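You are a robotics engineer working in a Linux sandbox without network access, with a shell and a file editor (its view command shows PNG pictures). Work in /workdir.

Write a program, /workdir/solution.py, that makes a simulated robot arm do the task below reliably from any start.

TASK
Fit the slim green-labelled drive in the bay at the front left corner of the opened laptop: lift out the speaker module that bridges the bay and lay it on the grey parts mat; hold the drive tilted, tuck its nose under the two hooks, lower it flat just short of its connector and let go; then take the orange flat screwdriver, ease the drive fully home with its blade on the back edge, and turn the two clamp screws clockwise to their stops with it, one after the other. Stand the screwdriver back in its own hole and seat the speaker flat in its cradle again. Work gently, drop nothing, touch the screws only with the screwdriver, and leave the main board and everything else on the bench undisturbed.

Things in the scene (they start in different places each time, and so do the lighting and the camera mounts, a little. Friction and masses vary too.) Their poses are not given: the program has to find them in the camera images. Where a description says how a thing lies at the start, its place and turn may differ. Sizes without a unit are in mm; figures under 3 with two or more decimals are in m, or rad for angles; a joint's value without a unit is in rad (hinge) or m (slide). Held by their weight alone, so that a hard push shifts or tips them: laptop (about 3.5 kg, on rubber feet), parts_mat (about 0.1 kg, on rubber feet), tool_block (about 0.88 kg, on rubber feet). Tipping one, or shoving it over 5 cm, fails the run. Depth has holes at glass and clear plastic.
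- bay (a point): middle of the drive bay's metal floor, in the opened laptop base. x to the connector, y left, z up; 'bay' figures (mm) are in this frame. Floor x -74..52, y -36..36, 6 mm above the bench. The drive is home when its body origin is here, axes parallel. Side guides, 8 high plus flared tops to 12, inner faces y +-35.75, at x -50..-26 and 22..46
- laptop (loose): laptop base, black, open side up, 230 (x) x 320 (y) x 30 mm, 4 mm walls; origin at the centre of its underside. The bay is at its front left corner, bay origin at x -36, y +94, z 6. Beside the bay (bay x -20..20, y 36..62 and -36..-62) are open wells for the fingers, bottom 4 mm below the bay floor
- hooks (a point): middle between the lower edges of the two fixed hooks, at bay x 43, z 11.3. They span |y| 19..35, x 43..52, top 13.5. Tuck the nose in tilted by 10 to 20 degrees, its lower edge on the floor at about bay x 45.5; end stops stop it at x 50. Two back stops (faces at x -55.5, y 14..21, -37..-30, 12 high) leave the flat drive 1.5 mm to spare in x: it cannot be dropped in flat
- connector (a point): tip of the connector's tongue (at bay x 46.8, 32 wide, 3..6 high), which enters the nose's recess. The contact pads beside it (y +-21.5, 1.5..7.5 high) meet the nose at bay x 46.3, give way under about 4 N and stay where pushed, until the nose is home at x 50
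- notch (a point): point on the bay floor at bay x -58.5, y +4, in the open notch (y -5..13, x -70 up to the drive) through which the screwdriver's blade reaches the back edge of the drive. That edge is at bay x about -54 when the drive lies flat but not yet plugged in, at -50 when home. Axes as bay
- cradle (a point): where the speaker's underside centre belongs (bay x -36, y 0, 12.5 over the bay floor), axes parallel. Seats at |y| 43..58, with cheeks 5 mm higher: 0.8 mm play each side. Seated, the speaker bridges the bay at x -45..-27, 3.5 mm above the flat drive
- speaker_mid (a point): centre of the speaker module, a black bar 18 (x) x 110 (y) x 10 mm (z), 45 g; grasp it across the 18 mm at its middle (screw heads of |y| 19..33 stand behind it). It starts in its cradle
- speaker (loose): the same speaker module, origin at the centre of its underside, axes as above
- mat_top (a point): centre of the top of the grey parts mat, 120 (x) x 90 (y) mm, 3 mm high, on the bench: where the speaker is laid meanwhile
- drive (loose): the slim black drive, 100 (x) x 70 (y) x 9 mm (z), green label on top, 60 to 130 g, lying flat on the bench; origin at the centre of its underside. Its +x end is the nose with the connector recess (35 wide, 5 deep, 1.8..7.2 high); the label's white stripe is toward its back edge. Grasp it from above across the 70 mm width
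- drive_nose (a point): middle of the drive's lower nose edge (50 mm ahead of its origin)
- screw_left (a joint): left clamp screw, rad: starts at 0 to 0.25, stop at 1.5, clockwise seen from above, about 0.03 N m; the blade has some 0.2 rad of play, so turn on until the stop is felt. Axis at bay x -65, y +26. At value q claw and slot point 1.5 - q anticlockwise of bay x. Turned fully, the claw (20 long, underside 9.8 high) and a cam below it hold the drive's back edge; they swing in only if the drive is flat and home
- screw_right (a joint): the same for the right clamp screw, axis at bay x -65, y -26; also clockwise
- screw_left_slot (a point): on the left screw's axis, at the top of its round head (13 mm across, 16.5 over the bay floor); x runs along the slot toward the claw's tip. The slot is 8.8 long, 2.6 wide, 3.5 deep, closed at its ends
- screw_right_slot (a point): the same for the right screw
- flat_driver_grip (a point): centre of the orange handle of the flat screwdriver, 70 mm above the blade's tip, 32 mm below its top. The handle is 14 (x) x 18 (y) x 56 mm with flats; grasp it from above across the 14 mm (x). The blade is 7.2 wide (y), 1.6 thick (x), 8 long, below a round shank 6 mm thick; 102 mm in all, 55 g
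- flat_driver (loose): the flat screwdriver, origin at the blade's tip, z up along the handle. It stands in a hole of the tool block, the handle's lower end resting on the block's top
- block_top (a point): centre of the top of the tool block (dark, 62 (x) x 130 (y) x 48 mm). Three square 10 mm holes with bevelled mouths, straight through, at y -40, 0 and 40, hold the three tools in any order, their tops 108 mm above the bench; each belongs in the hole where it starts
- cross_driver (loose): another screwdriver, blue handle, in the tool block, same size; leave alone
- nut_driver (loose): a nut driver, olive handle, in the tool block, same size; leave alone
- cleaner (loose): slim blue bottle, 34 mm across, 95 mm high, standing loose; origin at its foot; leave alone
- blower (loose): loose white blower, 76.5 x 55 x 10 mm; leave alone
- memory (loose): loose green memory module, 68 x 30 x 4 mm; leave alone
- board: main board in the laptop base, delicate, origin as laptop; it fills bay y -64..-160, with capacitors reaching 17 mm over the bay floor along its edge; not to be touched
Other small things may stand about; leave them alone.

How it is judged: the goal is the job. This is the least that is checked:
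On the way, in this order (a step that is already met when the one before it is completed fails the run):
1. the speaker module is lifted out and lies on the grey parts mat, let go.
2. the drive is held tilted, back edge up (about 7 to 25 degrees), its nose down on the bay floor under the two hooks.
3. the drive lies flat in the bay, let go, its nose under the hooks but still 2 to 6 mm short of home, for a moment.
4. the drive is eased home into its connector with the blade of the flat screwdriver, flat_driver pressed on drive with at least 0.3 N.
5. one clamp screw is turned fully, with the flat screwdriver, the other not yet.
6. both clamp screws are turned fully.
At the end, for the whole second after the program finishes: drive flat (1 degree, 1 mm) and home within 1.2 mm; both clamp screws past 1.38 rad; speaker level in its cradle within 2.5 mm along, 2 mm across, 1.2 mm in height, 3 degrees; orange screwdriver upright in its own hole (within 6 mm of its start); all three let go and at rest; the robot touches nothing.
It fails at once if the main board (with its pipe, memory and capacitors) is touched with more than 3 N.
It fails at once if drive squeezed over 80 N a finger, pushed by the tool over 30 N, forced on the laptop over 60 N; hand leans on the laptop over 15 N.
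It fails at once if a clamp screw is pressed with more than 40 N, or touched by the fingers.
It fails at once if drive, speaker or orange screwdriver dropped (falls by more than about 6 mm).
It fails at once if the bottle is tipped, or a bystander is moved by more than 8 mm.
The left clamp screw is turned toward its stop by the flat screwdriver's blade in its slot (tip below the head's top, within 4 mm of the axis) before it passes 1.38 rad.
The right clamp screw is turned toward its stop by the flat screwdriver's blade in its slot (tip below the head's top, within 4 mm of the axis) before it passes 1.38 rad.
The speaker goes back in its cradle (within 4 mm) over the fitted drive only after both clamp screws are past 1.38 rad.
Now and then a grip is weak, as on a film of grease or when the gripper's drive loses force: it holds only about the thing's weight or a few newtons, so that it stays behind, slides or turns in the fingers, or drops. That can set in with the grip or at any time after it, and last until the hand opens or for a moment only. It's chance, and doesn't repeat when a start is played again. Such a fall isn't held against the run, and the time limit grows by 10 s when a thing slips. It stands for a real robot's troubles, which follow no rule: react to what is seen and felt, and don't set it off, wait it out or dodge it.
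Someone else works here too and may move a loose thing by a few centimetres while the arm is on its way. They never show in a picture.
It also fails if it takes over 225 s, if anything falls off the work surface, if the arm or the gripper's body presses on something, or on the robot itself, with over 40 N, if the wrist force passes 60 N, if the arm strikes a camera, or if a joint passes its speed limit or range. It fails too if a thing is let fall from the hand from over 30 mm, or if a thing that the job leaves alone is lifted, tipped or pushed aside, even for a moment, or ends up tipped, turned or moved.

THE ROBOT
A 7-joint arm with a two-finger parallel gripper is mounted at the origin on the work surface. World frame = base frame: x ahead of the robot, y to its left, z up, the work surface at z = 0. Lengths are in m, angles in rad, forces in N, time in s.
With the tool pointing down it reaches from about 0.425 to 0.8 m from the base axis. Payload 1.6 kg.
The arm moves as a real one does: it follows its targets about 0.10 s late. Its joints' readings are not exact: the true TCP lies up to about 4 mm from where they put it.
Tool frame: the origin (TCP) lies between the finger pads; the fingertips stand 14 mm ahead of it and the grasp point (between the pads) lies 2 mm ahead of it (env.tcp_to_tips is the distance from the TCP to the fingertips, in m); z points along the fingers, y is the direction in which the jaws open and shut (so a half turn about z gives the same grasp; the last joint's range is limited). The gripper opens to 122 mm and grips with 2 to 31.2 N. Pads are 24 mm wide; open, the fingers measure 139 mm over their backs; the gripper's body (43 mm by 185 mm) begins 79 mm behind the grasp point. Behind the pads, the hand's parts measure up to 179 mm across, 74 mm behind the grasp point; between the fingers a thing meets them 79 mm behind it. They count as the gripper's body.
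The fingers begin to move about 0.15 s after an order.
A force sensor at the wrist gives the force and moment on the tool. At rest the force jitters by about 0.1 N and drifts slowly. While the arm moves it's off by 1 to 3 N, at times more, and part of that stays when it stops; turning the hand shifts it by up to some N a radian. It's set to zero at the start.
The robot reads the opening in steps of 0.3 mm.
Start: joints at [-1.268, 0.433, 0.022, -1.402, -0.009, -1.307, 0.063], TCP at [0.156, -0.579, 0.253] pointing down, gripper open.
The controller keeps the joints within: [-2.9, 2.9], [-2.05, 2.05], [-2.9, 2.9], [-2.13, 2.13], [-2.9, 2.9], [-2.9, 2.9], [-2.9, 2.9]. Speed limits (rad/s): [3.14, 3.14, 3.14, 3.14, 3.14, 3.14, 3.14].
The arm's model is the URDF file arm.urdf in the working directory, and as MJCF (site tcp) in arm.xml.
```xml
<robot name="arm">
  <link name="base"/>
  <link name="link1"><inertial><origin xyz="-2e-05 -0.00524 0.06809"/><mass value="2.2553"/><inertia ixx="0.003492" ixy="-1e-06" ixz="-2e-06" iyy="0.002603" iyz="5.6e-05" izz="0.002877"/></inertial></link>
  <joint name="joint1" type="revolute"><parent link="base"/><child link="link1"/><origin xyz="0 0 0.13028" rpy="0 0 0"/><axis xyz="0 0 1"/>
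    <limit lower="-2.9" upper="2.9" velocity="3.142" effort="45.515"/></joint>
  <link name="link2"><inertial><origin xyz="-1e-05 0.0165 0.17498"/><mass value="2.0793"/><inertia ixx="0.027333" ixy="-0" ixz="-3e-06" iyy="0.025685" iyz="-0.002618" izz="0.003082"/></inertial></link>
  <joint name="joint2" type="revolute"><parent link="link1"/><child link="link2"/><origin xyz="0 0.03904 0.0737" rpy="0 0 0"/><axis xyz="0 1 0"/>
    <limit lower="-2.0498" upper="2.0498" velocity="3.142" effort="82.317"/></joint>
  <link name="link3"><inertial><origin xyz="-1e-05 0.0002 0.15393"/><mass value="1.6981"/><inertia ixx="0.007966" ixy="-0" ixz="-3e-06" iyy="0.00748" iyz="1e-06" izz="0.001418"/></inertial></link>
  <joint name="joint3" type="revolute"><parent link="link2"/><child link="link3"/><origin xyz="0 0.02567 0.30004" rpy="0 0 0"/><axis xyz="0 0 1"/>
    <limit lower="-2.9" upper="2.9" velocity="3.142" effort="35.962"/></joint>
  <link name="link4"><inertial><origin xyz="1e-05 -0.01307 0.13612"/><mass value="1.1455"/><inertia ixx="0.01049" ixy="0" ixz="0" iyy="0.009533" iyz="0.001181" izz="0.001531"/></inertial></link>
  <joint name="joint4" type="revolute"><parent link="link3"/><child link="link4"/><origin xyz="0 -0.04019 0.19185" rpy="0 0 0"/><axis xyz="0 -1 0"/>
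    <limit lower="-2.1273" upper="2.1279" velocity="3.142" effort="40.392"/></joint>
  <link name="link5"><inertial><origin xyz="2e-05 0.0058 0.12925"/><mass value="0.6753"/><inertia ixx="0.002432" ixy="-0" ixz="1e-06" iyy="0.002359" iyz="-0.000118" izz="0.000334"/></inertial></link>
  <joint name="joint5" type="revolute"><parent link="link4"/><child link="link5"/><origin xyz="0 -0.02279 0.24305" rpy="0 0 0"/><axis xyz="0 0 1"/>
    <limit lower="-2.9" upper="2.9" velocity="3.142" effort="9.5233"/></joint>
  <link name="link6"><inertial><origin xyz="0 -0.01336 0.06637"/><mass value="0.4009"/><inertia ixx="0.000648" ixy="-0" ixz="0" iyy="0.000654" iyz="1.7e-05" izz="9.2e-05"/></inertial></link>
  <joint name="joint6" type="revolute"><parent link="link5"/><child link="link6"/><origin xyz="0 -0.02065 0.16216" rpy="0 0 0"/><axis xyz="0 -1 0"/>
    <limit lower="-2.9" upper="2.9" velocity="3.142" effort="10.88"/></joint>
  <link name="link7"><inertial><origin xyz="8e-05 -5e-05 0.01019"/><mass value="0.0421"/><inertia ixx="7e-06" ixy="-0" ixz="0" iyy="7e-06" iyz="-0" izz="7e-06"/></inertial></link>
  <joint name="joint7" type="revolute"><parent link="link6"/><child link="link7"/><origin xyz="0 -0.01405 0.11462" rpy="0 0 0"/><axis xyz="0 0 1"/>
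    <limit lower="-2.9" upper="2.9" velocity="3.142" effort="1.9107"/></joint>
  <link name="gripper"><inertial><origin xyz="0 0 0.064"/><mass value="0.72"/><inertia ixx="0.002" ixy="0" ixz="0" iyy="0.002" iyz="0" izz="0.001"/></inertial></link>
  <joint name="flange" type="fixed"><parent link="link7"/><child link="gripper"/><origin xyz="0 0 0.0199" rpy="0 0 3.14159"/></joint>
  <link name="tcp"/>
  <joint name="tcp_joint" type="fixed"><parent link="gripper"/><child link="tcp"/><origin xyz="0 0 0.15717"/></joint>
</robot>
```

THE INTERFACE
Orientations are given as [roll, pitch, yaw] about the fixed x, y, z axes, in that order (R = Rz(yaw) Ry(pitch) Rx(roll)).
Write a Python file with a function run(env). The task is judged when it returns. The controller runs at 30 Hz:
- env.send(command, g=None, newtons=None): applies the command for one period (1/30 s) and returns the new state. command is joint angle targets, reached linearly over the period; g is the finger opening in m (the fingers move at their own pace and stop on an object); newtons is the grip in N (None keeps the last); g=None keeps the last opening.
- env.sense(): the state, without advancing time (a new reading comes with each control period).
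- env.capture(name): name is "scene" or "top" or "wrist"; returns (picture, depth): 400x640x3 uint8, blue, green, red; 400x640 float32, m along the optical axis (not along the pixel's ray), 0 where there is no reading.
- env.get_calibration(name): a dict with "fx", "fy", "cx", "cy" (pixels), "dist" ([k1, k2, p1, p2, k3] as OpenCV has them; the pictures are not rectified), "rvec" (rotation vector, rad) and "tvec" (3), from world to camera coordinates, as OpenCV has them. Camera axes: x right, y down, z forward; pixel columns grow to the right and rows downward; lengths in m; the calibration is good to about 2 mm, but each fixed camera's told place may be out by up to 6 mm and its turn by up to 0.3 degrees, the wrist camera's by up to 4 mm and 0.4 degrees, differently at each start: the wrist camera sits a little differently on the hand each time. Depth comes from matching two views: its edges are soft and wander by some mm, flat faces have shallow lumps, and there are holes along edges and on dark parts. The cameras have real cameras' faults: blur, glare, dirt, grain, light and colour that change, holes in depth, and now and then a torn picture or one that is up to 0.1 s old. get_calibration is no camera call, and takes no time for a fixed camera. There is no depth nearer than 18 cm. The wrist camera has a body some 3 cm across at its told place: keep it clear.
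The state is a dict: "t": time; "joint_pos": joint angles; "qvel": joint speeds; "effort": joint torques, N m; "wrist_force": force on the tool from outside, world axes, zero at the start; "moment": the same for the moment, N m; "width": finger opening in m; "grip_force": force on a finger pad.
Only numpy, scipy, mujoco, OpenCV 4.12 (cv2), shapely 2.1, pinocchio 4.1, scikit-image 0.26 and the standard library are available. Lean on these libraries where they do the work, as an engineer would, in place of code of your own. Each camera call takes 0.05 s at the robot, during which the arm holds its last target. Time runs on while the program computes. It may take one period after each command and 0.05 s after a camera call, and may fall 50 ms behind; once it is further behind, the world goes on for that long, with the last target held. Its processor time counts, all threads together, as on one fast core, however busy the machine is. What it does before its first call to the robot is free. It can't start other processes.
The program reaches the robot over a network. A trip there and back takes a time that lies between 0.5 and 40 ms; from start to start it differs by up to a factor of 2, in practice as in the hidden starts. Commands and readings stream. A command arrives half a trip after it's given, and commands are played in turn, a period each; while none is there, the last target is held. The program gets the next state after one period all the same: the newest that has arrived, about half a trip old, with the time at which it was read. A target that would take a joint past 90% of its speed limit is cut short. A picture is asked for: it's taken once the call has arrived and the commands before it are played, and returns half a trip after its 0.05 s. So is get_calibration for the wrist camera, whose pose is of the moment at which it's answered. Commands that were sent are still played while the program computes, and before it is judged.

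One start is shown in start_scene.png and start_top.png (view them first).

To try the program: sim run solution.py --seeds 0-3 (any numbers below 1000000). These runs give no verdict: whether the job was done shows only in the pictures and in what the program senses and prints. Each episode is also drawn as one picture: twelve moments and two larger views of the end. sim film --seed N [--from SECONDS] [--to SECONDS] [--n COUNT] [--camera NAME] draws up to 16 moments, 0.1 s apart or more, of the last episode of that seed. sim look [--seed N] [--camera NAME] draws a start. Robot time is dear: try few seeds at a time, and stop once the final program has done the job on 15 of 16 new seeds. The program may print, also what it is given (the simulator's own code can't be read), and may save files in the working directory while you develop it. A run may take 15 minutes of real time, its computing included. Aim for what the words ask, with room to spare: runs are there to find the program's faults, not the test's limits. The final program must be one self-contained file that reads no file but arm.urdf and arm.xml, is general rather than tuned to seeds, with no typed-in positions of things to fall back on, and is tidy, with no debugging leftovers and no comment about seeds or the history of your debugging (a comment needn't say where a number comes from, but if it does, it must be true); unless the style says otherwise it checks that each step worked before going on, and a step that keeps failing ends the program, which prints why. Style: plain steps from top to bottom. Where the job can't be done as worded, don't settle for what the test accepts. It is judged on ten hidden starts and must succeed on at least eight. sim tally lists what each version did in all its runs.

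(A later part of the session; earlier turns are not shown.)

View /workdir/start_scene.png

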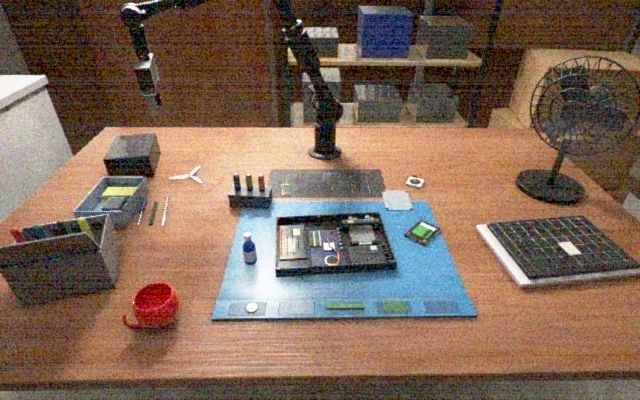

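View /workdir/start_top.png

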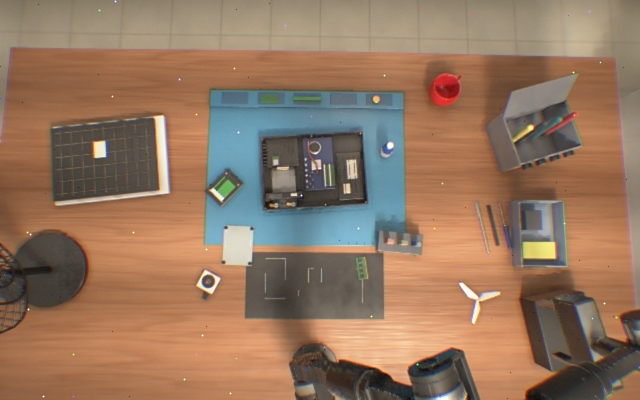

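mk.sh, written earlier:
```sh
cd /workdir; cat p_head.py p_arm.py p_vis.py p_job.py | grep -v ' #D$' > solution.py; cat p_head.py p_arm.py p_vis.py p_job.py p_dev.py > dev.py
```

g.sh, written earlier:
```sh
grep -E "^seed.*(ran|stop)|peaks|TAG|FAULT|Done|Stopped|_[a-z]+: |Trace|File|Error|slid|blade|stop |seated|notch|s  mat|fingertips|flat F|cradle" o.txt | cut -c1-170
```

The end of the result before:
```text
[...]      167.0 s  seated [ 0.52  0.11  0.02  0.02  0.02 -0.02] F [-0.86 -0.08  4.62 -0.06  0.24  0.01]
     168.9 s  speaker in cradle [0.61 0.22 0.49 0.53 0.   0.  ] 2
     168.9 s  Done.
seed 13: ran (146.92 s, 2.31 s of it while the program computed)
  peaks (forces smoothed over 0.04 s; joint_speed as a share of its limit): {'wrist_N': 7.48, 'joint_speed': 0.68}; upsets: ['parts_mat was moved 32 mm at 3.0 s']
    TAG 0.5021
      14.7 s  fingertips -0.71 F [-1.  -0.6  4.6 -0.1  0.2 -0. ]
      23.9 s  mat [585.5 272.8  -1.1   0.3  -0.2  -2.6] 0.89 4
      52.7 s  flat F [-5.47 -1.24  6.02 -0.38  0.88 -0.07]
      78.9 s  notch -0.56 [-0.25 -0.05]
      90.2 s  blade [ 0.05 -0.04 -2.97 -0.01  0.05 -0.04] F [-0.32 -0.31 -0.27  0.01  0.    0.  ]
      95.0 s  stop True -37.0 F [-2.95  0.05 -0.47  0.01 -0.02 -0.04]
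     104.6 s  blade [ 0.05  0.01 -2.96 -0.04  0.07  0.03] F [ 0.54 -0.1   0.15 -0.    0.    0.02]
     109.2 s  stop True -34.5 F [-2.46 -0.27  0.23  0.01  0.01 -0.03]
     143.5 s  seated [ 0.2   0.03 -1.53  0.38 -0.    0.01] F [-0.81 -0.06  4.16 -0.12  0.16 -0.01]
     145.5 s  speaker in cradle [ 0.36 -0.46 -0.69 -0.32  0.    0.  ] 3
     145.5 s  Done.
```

```bash
cd /workdir; cat p_job.py
```

```bash
cd /workdir; cat p_head.py p_arm.py
```

```bash
cd /workdir; cat p_vis.py; cat p_dev.py; cat g.sh mk.sh
```

```text
# ---------------------------------------------------------------- the job

BAY_FLOOR = 6.0
CRADLE = pose(-36, 0, 12.5)
NOSE = pose(x=50)
NOTCH = pose(-58.5, 4)
CARRY = 65                                          # TCP height that clears the laptop's walls
TOOLS_CLEAR = 130                                   # height that clears the tools and the bottle
LYING = np.array([10, 10, 0.5, 0.2, 0.2, 5])        # doubt about a thing that lies level

# The nose's way into the bay: x, z, tilt, speed. The tilt shrinks all the way, so that no
# joint has to turn back while the nose is in the bay.
TUCK = [(35, 16, 22, 40), (38.5, 3, 19.5, 15), (39.5, 0.3, 18, 5), (45.2, 0, 13, 5),
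        (46.2, 0, 7.5, 5), (46.6, 0, 2, 5), (46.6, 0, 0, 5)]

# enough: marks needed to trust a fit; grasp: the hand in the thing's frame;
# play: doubt about its pose between the pads
Thing = namedtuple("Thing", "name boxes grasp width newtons marks enough sketch play", defaults=[None] * 4)
SPEAKER = Thing("speaker", [SPEAKER_BOX], above(z=TIPS + 2.5, yaw=-90), 18, 20,
                SPEAKER_MARKS, 1, SPEAKER_SKETCH, np.array([0.1, 0.5, 1, 1, 0.01, 0.01]))
DRIVE = Thing("drive", [DRIVE_BOX], above(z=TIPS + 1.3), 70, 30,
              DRIVE_MARKS, 5, DRIVE_SKETCH, np.array([2, 1, 0.5, 0.3, 0.7, 1]))
DRIVER = Thing("screwdriver", [HANDLE_BOX, SHANK_BOX], above(z=64, yaw=90), 14, 31)


def top(thing):
    return thing.boxes[0][2][1]


class Job:
    def __init__(self, env):
        self.env = env
        self.arm = Arm(env)
        self.lens = env.get_calibration("wrist")
        self.mount = inv(self.arm.hand) @ camera_pose(self.lens)
        self.overviews = []
        self.bay = self.mat = self.block = self.hole = self.drive_start = None
        self.places = {}                    # where speaker and drive were last known to lie
        self.claws = {}                     # their angles when last seen
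        self.row_errors = None              # handle rows seen less those expected, with a sound grip
        self.sounded = False                # whether the held blade's tip has been found by touch
        self.held = self.grip = None        # the thing in the hand, and its pose there

    def say(self, text):
        print(f"{self.arm.state['t']:6.1f} s  {text}")

    # ------------------------------------------------------------ seeing

    def survey(self):
        """Pictures from the fixed cameras."""
        self.overviews = []
        for name in ("top", "scene"):
            lens = self.env.get_calibration(name)
            self.overviews.append(View([self.env.capture(name) for _ in range(3)], lens, camera_pose(lens)))

    def candidates(self, known, layer, sketch, z, yaws, pitch, least, absolute=False):
        """Places to look for a thing: where it was, then where the fixed cameras see it."""
        if known is not None:
            yield known
            self.clear(220)
            self.arm.travel(above(330, -420, 250, -50))
            self.survey()
        for view in self.overviews:
            found = view.search(layer(view), sketch, z, pose(x=450), 560, yaws, pitch, absolute)
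            yield from [T for score, T in found if score > least and 330 < norm(T[:2, 3]) < 850][:2]

    def look(self):
        """A picture from the wrist camera."""
        frames = [self.env.capture("wrist") for _ in range(3)]
        self.arm.step(self.arm.q)
        self.arm.check_hold()
        hand = self.arm.hand
        view = View(frames, self.lens, hand @ self.mount, hand)
        gap = self.arm.width / 2
        for side in (-1, 1):
            view.hide(hand, ((-14, 14), (side * (gap - 1), side * (gap + 12)), (-80, TIPS + 2)))
        return view

    def see_bay(self, view, tilt=0.06):
        """Bring the bay's pose up to date; search the picture if the laptop is not quite where it was."""
        doubt = np.array([3, 3, 1, tilt, tilt, 1])
        fits = [view.fit(LAPTOP_MARKS, self.bay, doubt, 5)]
        if fits[0][1] < 10:
            found = view.search(view.tones(), BAY_SKETCH, 9, self.bay, 60, np.arange(-18, 19, 1.5), 2)
            fits += [view.fit(LAPTOP_MARKS, guess, doubt * [2, 2, 2, 1, 1, 1]) for _, guess in found[:2]]
        bay, count = max(fits, key=itemgetter(1))
        self.say(f"  bay {parts(inv(self.bay) @ bay).round(2)} {[f[1] for f in fits]}") #D
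        if count < 6:
            raise BayLost("the bay is not to be seen")
        self.bay = bay

    def overlook_bay(self):
        self.clear(190)
        self.arm.travel(self.bay @ above(-20, -20, 190, 60))
        self.see_bay(self.look(), tilt=0.4)

    def upright(self, T):
        """T stood truly level. The joint readings give the bench a slight slope, which
        is known at the bay and turns with the base joint."""
        swing = pose(yaw=np.degrees(np.arctan2(T[1, 3], T[0, 3]) - np.arctan2(self.bay[1, 3], self.bay[0, 3])))
        slope = (swing @ self.bay @ pose(yaw=-heading(self.bay)) @ inv(swing))[:3, :3]
        T = level(T, T[2, 3])
        T[:3, :3] = slope @ T[:3, :3]
        return T

    def in_bay(self, T):
        return parts(inv(self.bay) @ T)

    # ------------------------------------------------------------ the thing in the hand

    def carried(self):
        return self.arm.hand @ self.grip

    def gauge(self, view):
        """Measure the held thing's pose in the hand, and hide it in the view. True if the grip has given way."""
        thing, before = self.held, self.grip
        if thing is DRIVER:
            self.grip = self.gauge_driver(view)
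        else:
            T, count = view.fit(thing.marks, view.hand @ before, thing.play)
            self.grip = inv(view.hand) @ (T if count >= thing.enough else self.gauge_slipped(view))
        for box in thing.boxes:
            view.hide(view.hand @ self.grip, box)
        change = parts(inv(before) @ self.grip)
        if thing is not DRIVER: self.say(f"  {thing.name} in hand {change.round(2)} {count} {parts(self.grip @ thing.grasp).round(2)}") #D
        weak = self.arm.state["grip_force"] < thing.newtons / 2
        return weak or norm(change[:3]) > 1.6 or norm(change[3:]) > 2

    def gauge_slipped(self, view):
        """Search the held thing among the poses that sliding and turning between the pads allow."""
        thing, layer, found = self.held, view.tones(), []
        for tilt, sink in product((0, -10, 10, -20, 20, -32, 32), (0, 6)):
            guess = view.hand @ pose(z=sink, pitch=tilt) @ self.grip
            found += view.search(layer, thing.sketch, top(thing), guess, 15, [0], 1.2)[:1]
        score, guess = max(found, key=itemgetter(0))
        T, count = view.fit(thing.marks, guess, 6 * thing.play, 8)
        return T if count >= thing.enough or score > 0.6 else view.hand @ self.grip

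    def handle_rows(self, view):
        """The picture rows of the held screwdriver's groove and of the foot of its cap."""
        lines = view.project(view.hand @ self.grip, HANDLE_LINES)
        rows = np.arange(150, 399, 0.5)
        columns = np.polyval(np.polyfit(lines[:, 1], lines[:, 0], 1), rows)
        colours = view.sample(np.dstack(np.broadcast_arrays(columns + np.c_[-4:5], rows))).mean(0)
        centre = np.searchsorted(rows, view.project(view.hand, (9, 0, -4))[1])
        dip = 1 - colours[:, 2] / (grey_closing(colours[:, 2], 15) + 1)
        orange = grey_closing(colours @ ORANGE, 21)     # bridges the highlight on the top edge
        groove = np.flatnonzero(dip[:centre] > 0.2)
        cap = centre + np.flatnonzero(orange[centre:] < 0.5 * np.median(orange[centre - 20:centre + 20]))
        if not len(groove) or not len(cap):
            raise Failed("the screwdriver's handle is not to be seen")
        fall = -gaussian_filter1d(orange, 1.5, order=1)
        return np.array([np.average(rows, weights=np.maximum(signal, 1e-3) ** 3 * (np.abs(rows - near) < 3))
                         for signal, near in ((dip, rows[groove[-1]] - 1.5), (fall, rows[cap[0]]))])

    def handle_errors(self, view):
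        return self.handle_rows(view) - view.project(view.hand @ self.grip, HANDLE_LINES)[:, 1]

    def gauge_driver(self, view):
        """The screwdriver's pose in the hand: as before, or slid and turned to explain the handle."""
        def misfit(x):
            return view.project(view.hand @ pose(z=x[0], pitch=x[1]) @ self.grip, HANDLE_LINES)[:, 1] - rows

        rows = self.handle_rows(view) - self.row_errors
        self.say(f"  handle rows {-misfit([0, 0]).round(2)}") #D
        if (np.abs(misfit([0, 0])) < (1.5, 3)).all():
            return self.grip
        slide, turn = least_squares(misfit, [0.0, 0.0]).x
        self.say(f"  slid {slide:.1f} {turn:.1f}") #D
        return pose(z=slide, pitch=turn) @ self.grip

    def inspect(self):
        """Look, and make sure that the held thing is still where it was in the fingers."""
        view = self.look()
        if self.gauge(view):
            raise Slipped(f"the {self.held.name} has moved in the fingers")
        return view

    # ------------------------------------------------------------ handling

    def clear(self, z):
        """Rise until the TCP is at least this high."""
        if self.arm.target[2, 3] < z - 1:
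            self.arm.lift(z - self.arm.target[2, 3], 130)

    def touch_down(self, depth, newtons=1.5, speed=5):
        """Go down by at most `depth`. True if something was met."""
        arm = self.arm
        arm.wait(0.1)
        arm.tare()
        down = self.upright(arm.target)[:3, 2] * -depth
        return arm.glide(pose(*down) @ arm.target, speed, mode=FIXED_BASE, until=lambda: arm.felt()[2] > newtons)

    def aim(self, goal, gap, tolerance=0.2):
        """Bring the held thing to `gap` above a pose in the bay frame, correcting by what is seen."""
        arm = self.arm
        goal = raised(goal, gap)
        arm.glide(self.bay @ raised(goal, 7), 90, self.grip, turn=70)
        self.see_bay(self.inspect())
        arm.glide(self.bay @ goal, 20, self.grip)
        arm.rest_base()
        for _ in range(3):
            self.see_bay(self.inspect())
            miss = (self.bay @ goal - self.carried())[:2, 3]
            self.say(f"  aim miss {miss.round(2)}") #D
            if norm(miss) < tolerance:
                break
            arm.glide(pose(*miss) @ arm.target @ self.grip, 5, self.grip, WRIST)

    def grasp(self, thing, place):
        arm = self.arm
        goal = within_reach(place @ thing.grasp)
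        arm.tare()
        if not arm.glide(raised(goal, 14), 60, until=lambda: arm.felt()[2] > 5):
            arm.tare()
            arm.glide(goal, 15, until=lambda: arm.felt()[2] > 2.5)
        if arm.hand[2, 3] > goal[2, 3] + 2:
            arm.lift(40)
            raise Failed(f"the fingers met something beside the {thing.name}")
        arm.fingers(0, thing.newtons)
        self.say(f"grasp {thing.name} {arm.width:.1f} {arm.state['grip_force']:.1f} F {arm.felt().round(2)}") #D
        if abs(arm.width - thing.width) > 2.5:
            self.release(thing, 60)
            raise Failed(f"the fingers missed the {thing.name}")
        # The pads centre and align the thing; only its place in their plane is left as it lay.
        x, _, z, _, pitch, _ = parts(inv(arm.hand) @ place @ thing.grasp)
        self.held, self.grip = thing, pose(x=x, z=z, pitch=pitch) @ inv(thing.grasp)
        arm.held_width = arm.width

    def test_lift(self, height):
        """Lift a little. If the thing does not come along, put it back."""
        self.arm.lift(height, 15)
        try:
            self.inspect()
        except Slipped:
            self.arm.check_hold()
            self.touch_down(height, speed=10)
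            self.release(self.held, 60)
            raise

    def release(self, thing, rise):
        self.held = None
        self.arm.fingers(thing.width + (7 if thing is SPEAKER else 12))
        self.arm.lift(rise, 110)

    def recognise(self, view, thing, guess):
        """The pose of the speaker or the drive, if the view shows it near the guess."""
        found = []
        for z in (guess[2, 3], 18):         # as it lay, or on top of something in the laptop
            for score, T in view.search(view.tones(), thing.sketch, top(thing), self.upright(level(guess, z)),
                                        80, range(0, 360, 5), 1.6)[:4]:
                resting = view.resting(T, thing.boxes[0]) if score > 0.5 else None
                if resting is None or resting[2, 3] < -4 or lean(resting) > 25:
                    continue
                doubt = LYING
                if resting[2, 3] > 6.5:     # perhaps aslant
                    T, doubt = resting, LYING * [1, 1, 2, 15, 15, 1]
                elif abs(resting[2, 3] - T[2, 3]) > 2:
                    T = self.upright(resting)
                T, count = view.fit(thing.marks, T, doubt, 7)
                self.say(f"find {thing.name} {score:.2f} {count} {parts(T).round(2)} {resting[2, 3]:.1f} {lean(resting):.1f}") #D
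                if count >= thing.enough:
                    found.append((count + score, T))
            if found:
                return max(found, key=itemgetter(0))[1]

    def find(self, thing):
        """Where the speaker or the drive lies."""
        for guess in self.candidates(self.places.get(thing.name), View.tones, thing.sketch, top(thing),
                                     range(0, 360, 12), 4, 0.55):
            self.clear(CARRY + 10)
            self.arm.fingers(thing.width + 50, wait=False)
            self.arm.travel(level(guess, 80) @ thing.grasp)
            place = self.recognise(self.look(), thing, guess)
            if place is not None:
                return place
        raise Failed(f"the {thing.name} was not found")

    def take(self, thing):
        """Grasp the speaker or the drive wherever it lies."""
        arm = self.arm
        place = self.places.get(thing.name)
        if thing is DRIVE or not self.cradled(place):
            place = self.find(thing)
        cradled = thing is SPEAKER and self.cradled(place)
        arm.fingers(thing.width + (7 if cradled else 14), wait=False)
        arm.travel(raised(place, 30) @ thing.grasp)
        view = self.look()
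        if cradled:
            self.see_bay(view)
            place, count = view.fit(thing.marks, self.bay @ CRADLE, np.array([0.5, 1, 0.02, 0.02, 0.02, 0.02]))
            self.say(f"speaker {parts(inv(self.bay @ CRADLE) @ place).round(2)} {count}") #D
        else:
            place, count = view.fit(thing.marks, place, LYING)
            self.say(f"{thing.name} {parts(place).round(2)} {count}") #D
        self.places[thing.name] = place
        if count < thing.enough:
            self.places[thing.name] = raised(place, 4)
            raise Failed(f"the {thing.name} is not where it was")
        self.grasp(thing, place)
        self.gauge(self.look())

    def cradled(self, speaker):
        return norm(self.in_bay(speaker)[:3] - CRADLE[:3, 3]) < 3

    def lay(self, place):
        """Lay the held thing down on a level surface and let go."""
< truncated lines 308-377 >
...p))
        self.see_bay(self.inspect())

    def sound_notch(self):
        """Touch the notch's floor with the blade, to learn exactly where its tip is."""
        arm = self.arm
        self.aim(NOTCH, 14, 0.5)
        blocked = self.touch_down(10.5, 2, 15)
        if blocked or not self.touch_down(8):
            raise Failed("the blade does not find the notch's floor")
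        height = self.in_bay(self.carried())[2]
        self.grip = self.grip @ pose(z=-height)
        arm.lift(3, 15)
        view = self.look()
        errors = self.handle_errors(view)
        self.say(f"notch {height:.2f} {errors.round(2)}") #D
        # What the groove is still out by is half put down to the handle sitting off centre (2 px/mm).
        self.grip = pose(x=np.clip(-errors[0] / 4, -1, 1)) @ self.grip
        self.row_errors = self.handle_errors(view)
        self.sounded = True

    # ------------------------------------------------------------ the steps

    def find_laptop(self):
        self.survey()
        for guess in self.candidates(None, View.tones, LAPTOP_SKETCH, 14, range(0, 360, 6), 6, 0.3):
            self.bay = raised(guess, BAY_FLOOR)
            with suppress(BayLost):
                return self.overlook_bay()
        raise Failed("the laptop was not found")

    def calibrate_camera(self):
        """Turn the last joint over the bay, and find the camera's true place from the three views."""
        arm, views = self.arm, []
        arm.travel(self.bay @ above(-15, -10, 105, 90))
        for turn in (0, 90, 90):
            if turn:
                arm.travel(arm.target @ pose(yaw=turn))
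            view = self.look()
            self.see_bay(view, tilt=0.4)
            views.append((view, view.spots(LAPTOP_MARKS, self.bay, 2)))

        def misfits(x):
            for view, _ in views:
                view.camera = view.hand @ pose(*x[:6]) @ self.mount
            pixels = [view.misfit(self.bay @ pose(*x[6:]), spots).ravel() for view, spots in views]
            return np.r_[np.concatenate(pixels), 0.12 * x[:6] / [4, 4, 0.01, 0.4, 0.4, 0.01]]

        rough = least_squares(misfits, np.zeros(12))
        fine = least_squares(misfits, rough.x, loss=robust(len(rough.fun) - 6), f_scale=0.3)
        self.say(f"calibrated {fine.x.round(2)} {np.median(np.abs(fine.fun)):.2f}") #D
        if np.median(np.abs(fine.fun)) > 0.3:
            raise Failed("the views of the bay do not agree")
        self.mount = pose(*fine.x[:6]) @ self.mount
        self.bay = self.bay @ pose(*fine.x[6:])

    def calibrate_height(self):
        """Touch the speaker's top with the closed fingers: turning cannot tell the camera's height."""
        arm = self.arm
        touching = CRADLE @ above(z=top(SPEAKER) + TIPS, yaw=-90)
        arm.fingers(0, 10, wait=False)
        arm.glide(self.bay @ raised(touching, 25), 90)
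        self.see_bay(self.look())
        arm.glide(self.bay @ raised(touching, 7), 40)
        met = self.touch_down(14)
        error = self.in_bay(arm.hand)[2] - touching[2, 3]
        self.say(f"fingertips {error:.2f} F {arm.felt().round(1)}") #D
        arm.lift(22)
        if not met:
            raise Failed("the speaker is not in its cradle")
        self.mount = pose(z=-error) @ self.mount
        self.bay = raised(self.bay, error)
        self.places["speaker"] = self.bay @ CRADLE

    def lay_speaker(self):
        self.find_mat()
        self.lay(self.upright(self.mat @ pose(z=3, yaw=90)))

    def park_speaker(self):
        self.take(SPEAKER)
        self.test_lift(4)
        self.lay_speaker()
        view = self.look()
        speaker, count = view.fit(SPEAKER_MARKS, self.places["speaker"], LYING, 10)
        self.say(f"speaker on mat {parts(inv(self.places['speaker']) @ speaker).round(2)} {count}") #D
        if view.fit(MAT_MARKS, self.mat, LYING)[1] < 2:
            self.find_mat()
        if not count or (np.abs(parts(inv(self.mat) @ speaker)[:2]) > (15, 30)).any():
            raise Failed("the speaker does not lie on the mat")

    def insert_drive(self):
        arm = self.arm
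        self.take(DRIVE)
        if self.drive_start is None:
            self.drive_start = self.places["drive"]
        if not self.withdraw_drive():
            self.test_lift(4)
        self.clear(CARRY)
        arm.travel(self.bay @ pose(30, 0, 45, pitch=25) @ inv(self.grip @ NOSE))
        arm.wait(0.2)
        arm.tare()
        for x, z, tilt, speed in TUCK:
            view = self.look()
            # Once the nose is down the bay carries the drive, and a slip is only allowed for.
            if self.gauge(view) and z > 0:
                raise Slipped("the drive has moved in the fingers")
            self.see_bay(view)
            self.say(f"nose {self.in_bay(self.carried() @ NOSE).round(2)} F {arm.felt(self.bay, 6).round(2)}") #D
            if arm.glide(self.bay @ pose(x, 0, z, pitch=tilt), speed, self.grip @ NOSE, turn=5,
                         until=lambda: norm(arm.felt()[:3]) > 14):
                raise Failed("the drive jams")
        self.say(f"flat F {arm.felt(self.bay, 6).round(2)}") #D
        self.places["drive"] = self.carried()
        self.release(DRIVE, 60)
        if not 2 < self.drive_short(self.look()) < 6:
            raise Failed("the drive does not lie just short of its connector")

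    def withdraw_drive(self):
        """Take the held drive's nose back out from under the hooks. False if it is not there."""
        x, y, z, _, tilt, _ = self.in_bay(self.carried() @ NOSE)
        if not (35 < x < 52 and abs(y) < 5 and z < 6):
            return False
        for x, z, tilt in ((min(x, 46), max(z, 0.3), max(tilt, 13)), (38, 1.5, 18), (35, 20, 20)):
            self.arm.glide(self.bay @ pose(x, 0, z, pitch=tilt), 12, self.grip @ NOSE, turn=10)
        return True

    def drive_short(self, view):
        """How far the drive, lying flat in the bay, is from home."""
        self.see_bay(view)
        place, count = view.fit(DRIVE_MARKS, self.bay @ pose(x=-2), np.array([3, 1, 0.3, 0.2, 0.5, 1]))
        x, y, z, roll, pitch, _ = self.in_bay(place)
        self.say(f"drive in bay {self.in_bay(place).round(2)} {count}") #D
        if count < 4 or abs(y) > 2 or abs(z) > 1.5 or max(abs(roll), abs(pitch)) > 2.5:
            raise Failed("the drive does not lie flat in the bay")
        return -x

    def push_drive_home(self):
        arm = self.arm
        self.take_driver()
        self.sound_notch()
        arm.tare()
        start = arm.target @ self.grip

        def resisted():
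            x = self.in_bay(self.carried())[0]
            return -arm.felt(self.bay)[0] > (7 if x > -50.8 else 13) or x > -47

        arm.glide(start @ pose(x=22), 5, self.grip, WRIST, until=resisted)
        self.say(f"pushed {self.in_bay(self.carried()).round(2)} F {arm.felt(self.bay).round(2)}") #D
        arm.glide(start, 20, self.grip, WRIST)
        arm.lift(28, 60)
        view = self.look()
        slipped = self.gauge(view)
        if self.drive_short(view) > 0.6:
            raise (Slipped if slipped else Failed)("the drive is not home")
        if slipped:
            self.recover(regrip=True)

    def claw_angle(self, view, side):
        """Degrees that a clamp screw's claw points anticlockwise of bay x."""
        axis = self.bay @ pose(*SCREWS[side])
        grid = np.dstack([*np.meshgrid(np.arange(10, 19), np.arange(-4, 5)), np.full((9, 9), 12)])
        angle = max(range(-10, 100, 2),
                    key=lambda a: (view.sample(view.project(axis @ pose(yaw=a), grid)) @ (BRASS + LIGHT / 4)).mean())
        spots = view.spots(CLAW_MARKS, axis @ pose(yaw=angle), 3)
        if not spots:
            raise Failed(f"the {side} claw is not to be seen")
        spots = [column[:1] for column in spots]    # by brightness only where glare has taken the colour
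        self.claws[side] = least_squares(lambda a: view.misfit(axis @ pose(yaw=a[0]), spots).ravel(), [angle]).x[0]
        self.say(f"claw {side} {angle} {self.claws[side]:.1f}") #D
        return self.claws[side]

    def turn_screw(self, side):
        arm = self.arm
        self.take_driver()
        if not self.sounded:
            self.sound_notch()
            arm.lift(28, 60)
        head = pose(*SCREWS[side], HEAD_TOP)
        arm.glide(self.bay @ head @ pose(z=14, yaw=self.claws.get(side, 80) - 90), 90, self.grip, turn=70)
        view = self.inspect()
        self.see_bay(view)
        angle = self.claw_angle(view, side)
        for offset in ((0, 0), (0.5, 0), (-0.5, 0), (0, 0.9), (0, -0.9)):
            self.aim(head @ pose(yaw=angle - 90) @ pose(*offset), 2)
            self.touch_down(self.in_bay(self.carried())[2] - HEAD_TOP + 3.0, speed=4)
            self.say(f"blade {parts(inv(self.bay @ head @ pose(yaw=angle - 90)) @ self.carried()).round(2)} F {arm.felt(self.bay).round(2)}") #D
            if self.in_bay(self.carried())[2] < HEAD_TOP - 1.6:
                break
        else:
            raise Failed(f"the blade does not enter the {side} slot")
        start = arm.target @ self.grip
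        torques = deque(maxlen=4)

        def torque():
            torques.append(arm.state["effort"][6])
            return np.mean(torques)

        # Briskly while the screw cannot have arrived, then slowly until the stop is felt.
        arm.glide(start @ pose(yaw=-angle - 8), 10, self.grip, WRIST, turn=40, until=lambda: torque() > 0.3)
        running = np.mean(torques)
        self.say(f"turned {running:.3f} F {arm.felt(self.bay).round(2)}") #D
        stopped = arm.glide(start @ pose(yaw=-angle - 50), 10, self.grip, WRIST, turn=15,
                            until=lambda: torque() > running + 0.025)
        self.say(f"stop {stopped} {heading(inv(self.bay) @ self.carried()) + 90:.1f} F {arm.felt(self.bay).round(2)}") #D
        arm.glide(self.bay @ pose(*self.in_bay(start)[:3], yaw=-95), 10, self.grip, WRIST, turn=60)
        arm.lift(17, 40)
        view = self.look()
        slipped = self.gauge(view)
        self.see_bay(view)
        if self.claw_angle(view, side) > 4.5:
            raise (Slipped if slipped else Failed)(f"the {side} screw is not at its stop")
        if slipped:
            self.recover(regrip=True)

    def return_driver(self):
        arm = self.arm
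        if not self.held:
            return
        self.find_block()
        hole = self.upright(self.block @ self.hole @ pose(yaw=180))
        arm.glide(hole @ pose(z=TOOLS_CLEAR - 10), 120, self.grip)
        arm.glide(hole @ pose(z=68), 100, self.grip)
        view = self.look()
        self.gauge(view)
        score, hole = view.search(view.image @ LIGHT, HOLE_SKETCH, 48, hole, 5, [0], 0.5)[0]
        hole, count = view.fit([HOLE_MARK], hole, np.array([3, 3, 0.01, 0.01, 0.01, 0.01]), 3)
        self.say(f"hole {parts(inv(self.block @ self.hole) @ hole).round(1)} {score:.2f} {count}") #D
        arm.glide(hole @ pose(z=53), 40, self.grip)
        if not self.touch_down(12, 2, 12):
            self.touch_down(31, 3, 40)
            self.touch_down(9)
        self.say(f"stood {parts(inv(hole) @ self.carried()).round(2)} F {arm.felt().round(1)}") #D
        if self.carried()[2, 3] > 16:
            raise Failed("the screwdriver does not go down into its hole")
        self.release(DRIVER, 100)

    def seat_speaker(self):
        arm = self.arm
        self.take(SPEAKER)
        self.test_lift(4)
        self.clear(CARRY)
        arm.travel(self.bay @ raised(CRADLE, 30) @ inv(self.grip))
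        self.see_bay(self.inspect())
        self.aim(CRADLE, 7)
        self.touch_down(10)
        self.say(f"seated {parts(inv(self.bay @ CRADLE) @ self.carried()).round(2)} F {arm.felt(self.bay).round(2)}") #D
        if self.in_bay(self.carried())[2] > CRADLE[2, 3] + 2:
            raise Failed("the speaker does not go down into its cradle")
        self.release(SPEAKER, 45)
        view = self.look()
        self.see_bay(view)
        place, count = view.fit(SPEAKER_MARKS, self.bay @ CRADLE, np.array([2, 1, 1, 1, 0.01, 0.1]))
        self.say(f"speaker in cradle {parts(inv(self.bay @ CRADLE) @ place).round(2)} {count}") #D
        self.places["speaker"] = place if count else raised(place, 4)
        if not count or norm(self.in_bay(place)[:3] - CRADLE[:3, 3]) > 2:
            raise Failed("the speaker is not seated")

    # ------------------------------------------------------------ when a step fails

    def renew_grip(self):
        """If the screwdriver has slid down onto its blade, let it stand there and grip it anew."""
        arm = self.arm
        slid = parts(self.grip @ DRIVER.grasp)[2]
        if slid < 3 or self.in_bay(self.carried())[2] > HEAD_TOP + 3:
            return
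        met = self.touch_down(slid, 3, 10)
        self.gauge(self.look())
        if met or parts(self.grip @ DRIVER.grasp)[2] < slid - 2:
            arm.fingers(DRIVER.width + 3, wait=False)
            arm.wait(0.2)
            arm.fingers(0)
            arm.held_width = DRIVER.width
            self.gauge(self.look())

    def recover(self, regrip):
        """Put down what is held, so that the next try begins with a fresh grip."""
        arm, thing = self.arm, self.held
        if thing and arm.lost_at is not None:
            self.places[thing.name] = level(arm.lost_at @ self.grip, 0)
            self.held = None
            arm.fingers(thing.width + 7)
        elif thing is DRIVER and regrip:
            self.renew_grip()
            self.return_driver()
        elif thing is DRIVER:
            self.clear(BAY_FLOOR + HEAD_TOP + 10 + self.grip[2, 3])
        elif thing is DRIVE:
            self.withdraw_drive()
            self.clear(CARRY + 20)
            arm.travel(raised(self.drive_start, CARRY) @ inv(self.grip))
            self.lay(self.drive_start)
        elif thing is SPEAKER:
            self.lay_speaker()

    def attempt(self, step, *arguments):
        """Do a step; after a failure recover and try again, up to four times in all."""
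        failure = None
        for tries in range(4):
            try:
                if failure is not None:
                    self.recover(regrip=isinstance(failure, Slipped) or tries > 1)
                if isinstance(failure, BayLost):
                    self.overlook_bay()
                return step(*arguments)
            except Failed as error:
                failure = error
                self.say(f"{step.__name__}: {failure}")
        raise Failed(f"{step.__name__} keeps failing: {failure}")


def run(env):
    job = Job(env)
    try:
        job.attempt(job.find_laptop)
        job.attempt(job.calibrate_camera)
        job.attempt(job.calibrate_height)
        job.attempt(job.park_speaker)
        job.attempt(job.insert_drive)
        job.attempt(job.push_drive_home)
        job.attempt(job.turn_screw, "left")
        job.attempt(job.turn_screw, "right")
        job.attempt(job.return_driver)
        job.attempt(job.seat_speaker)
        job.say("Done.")
    except Failed as failure:
        job.say(f"Stopped: {failure}")
```

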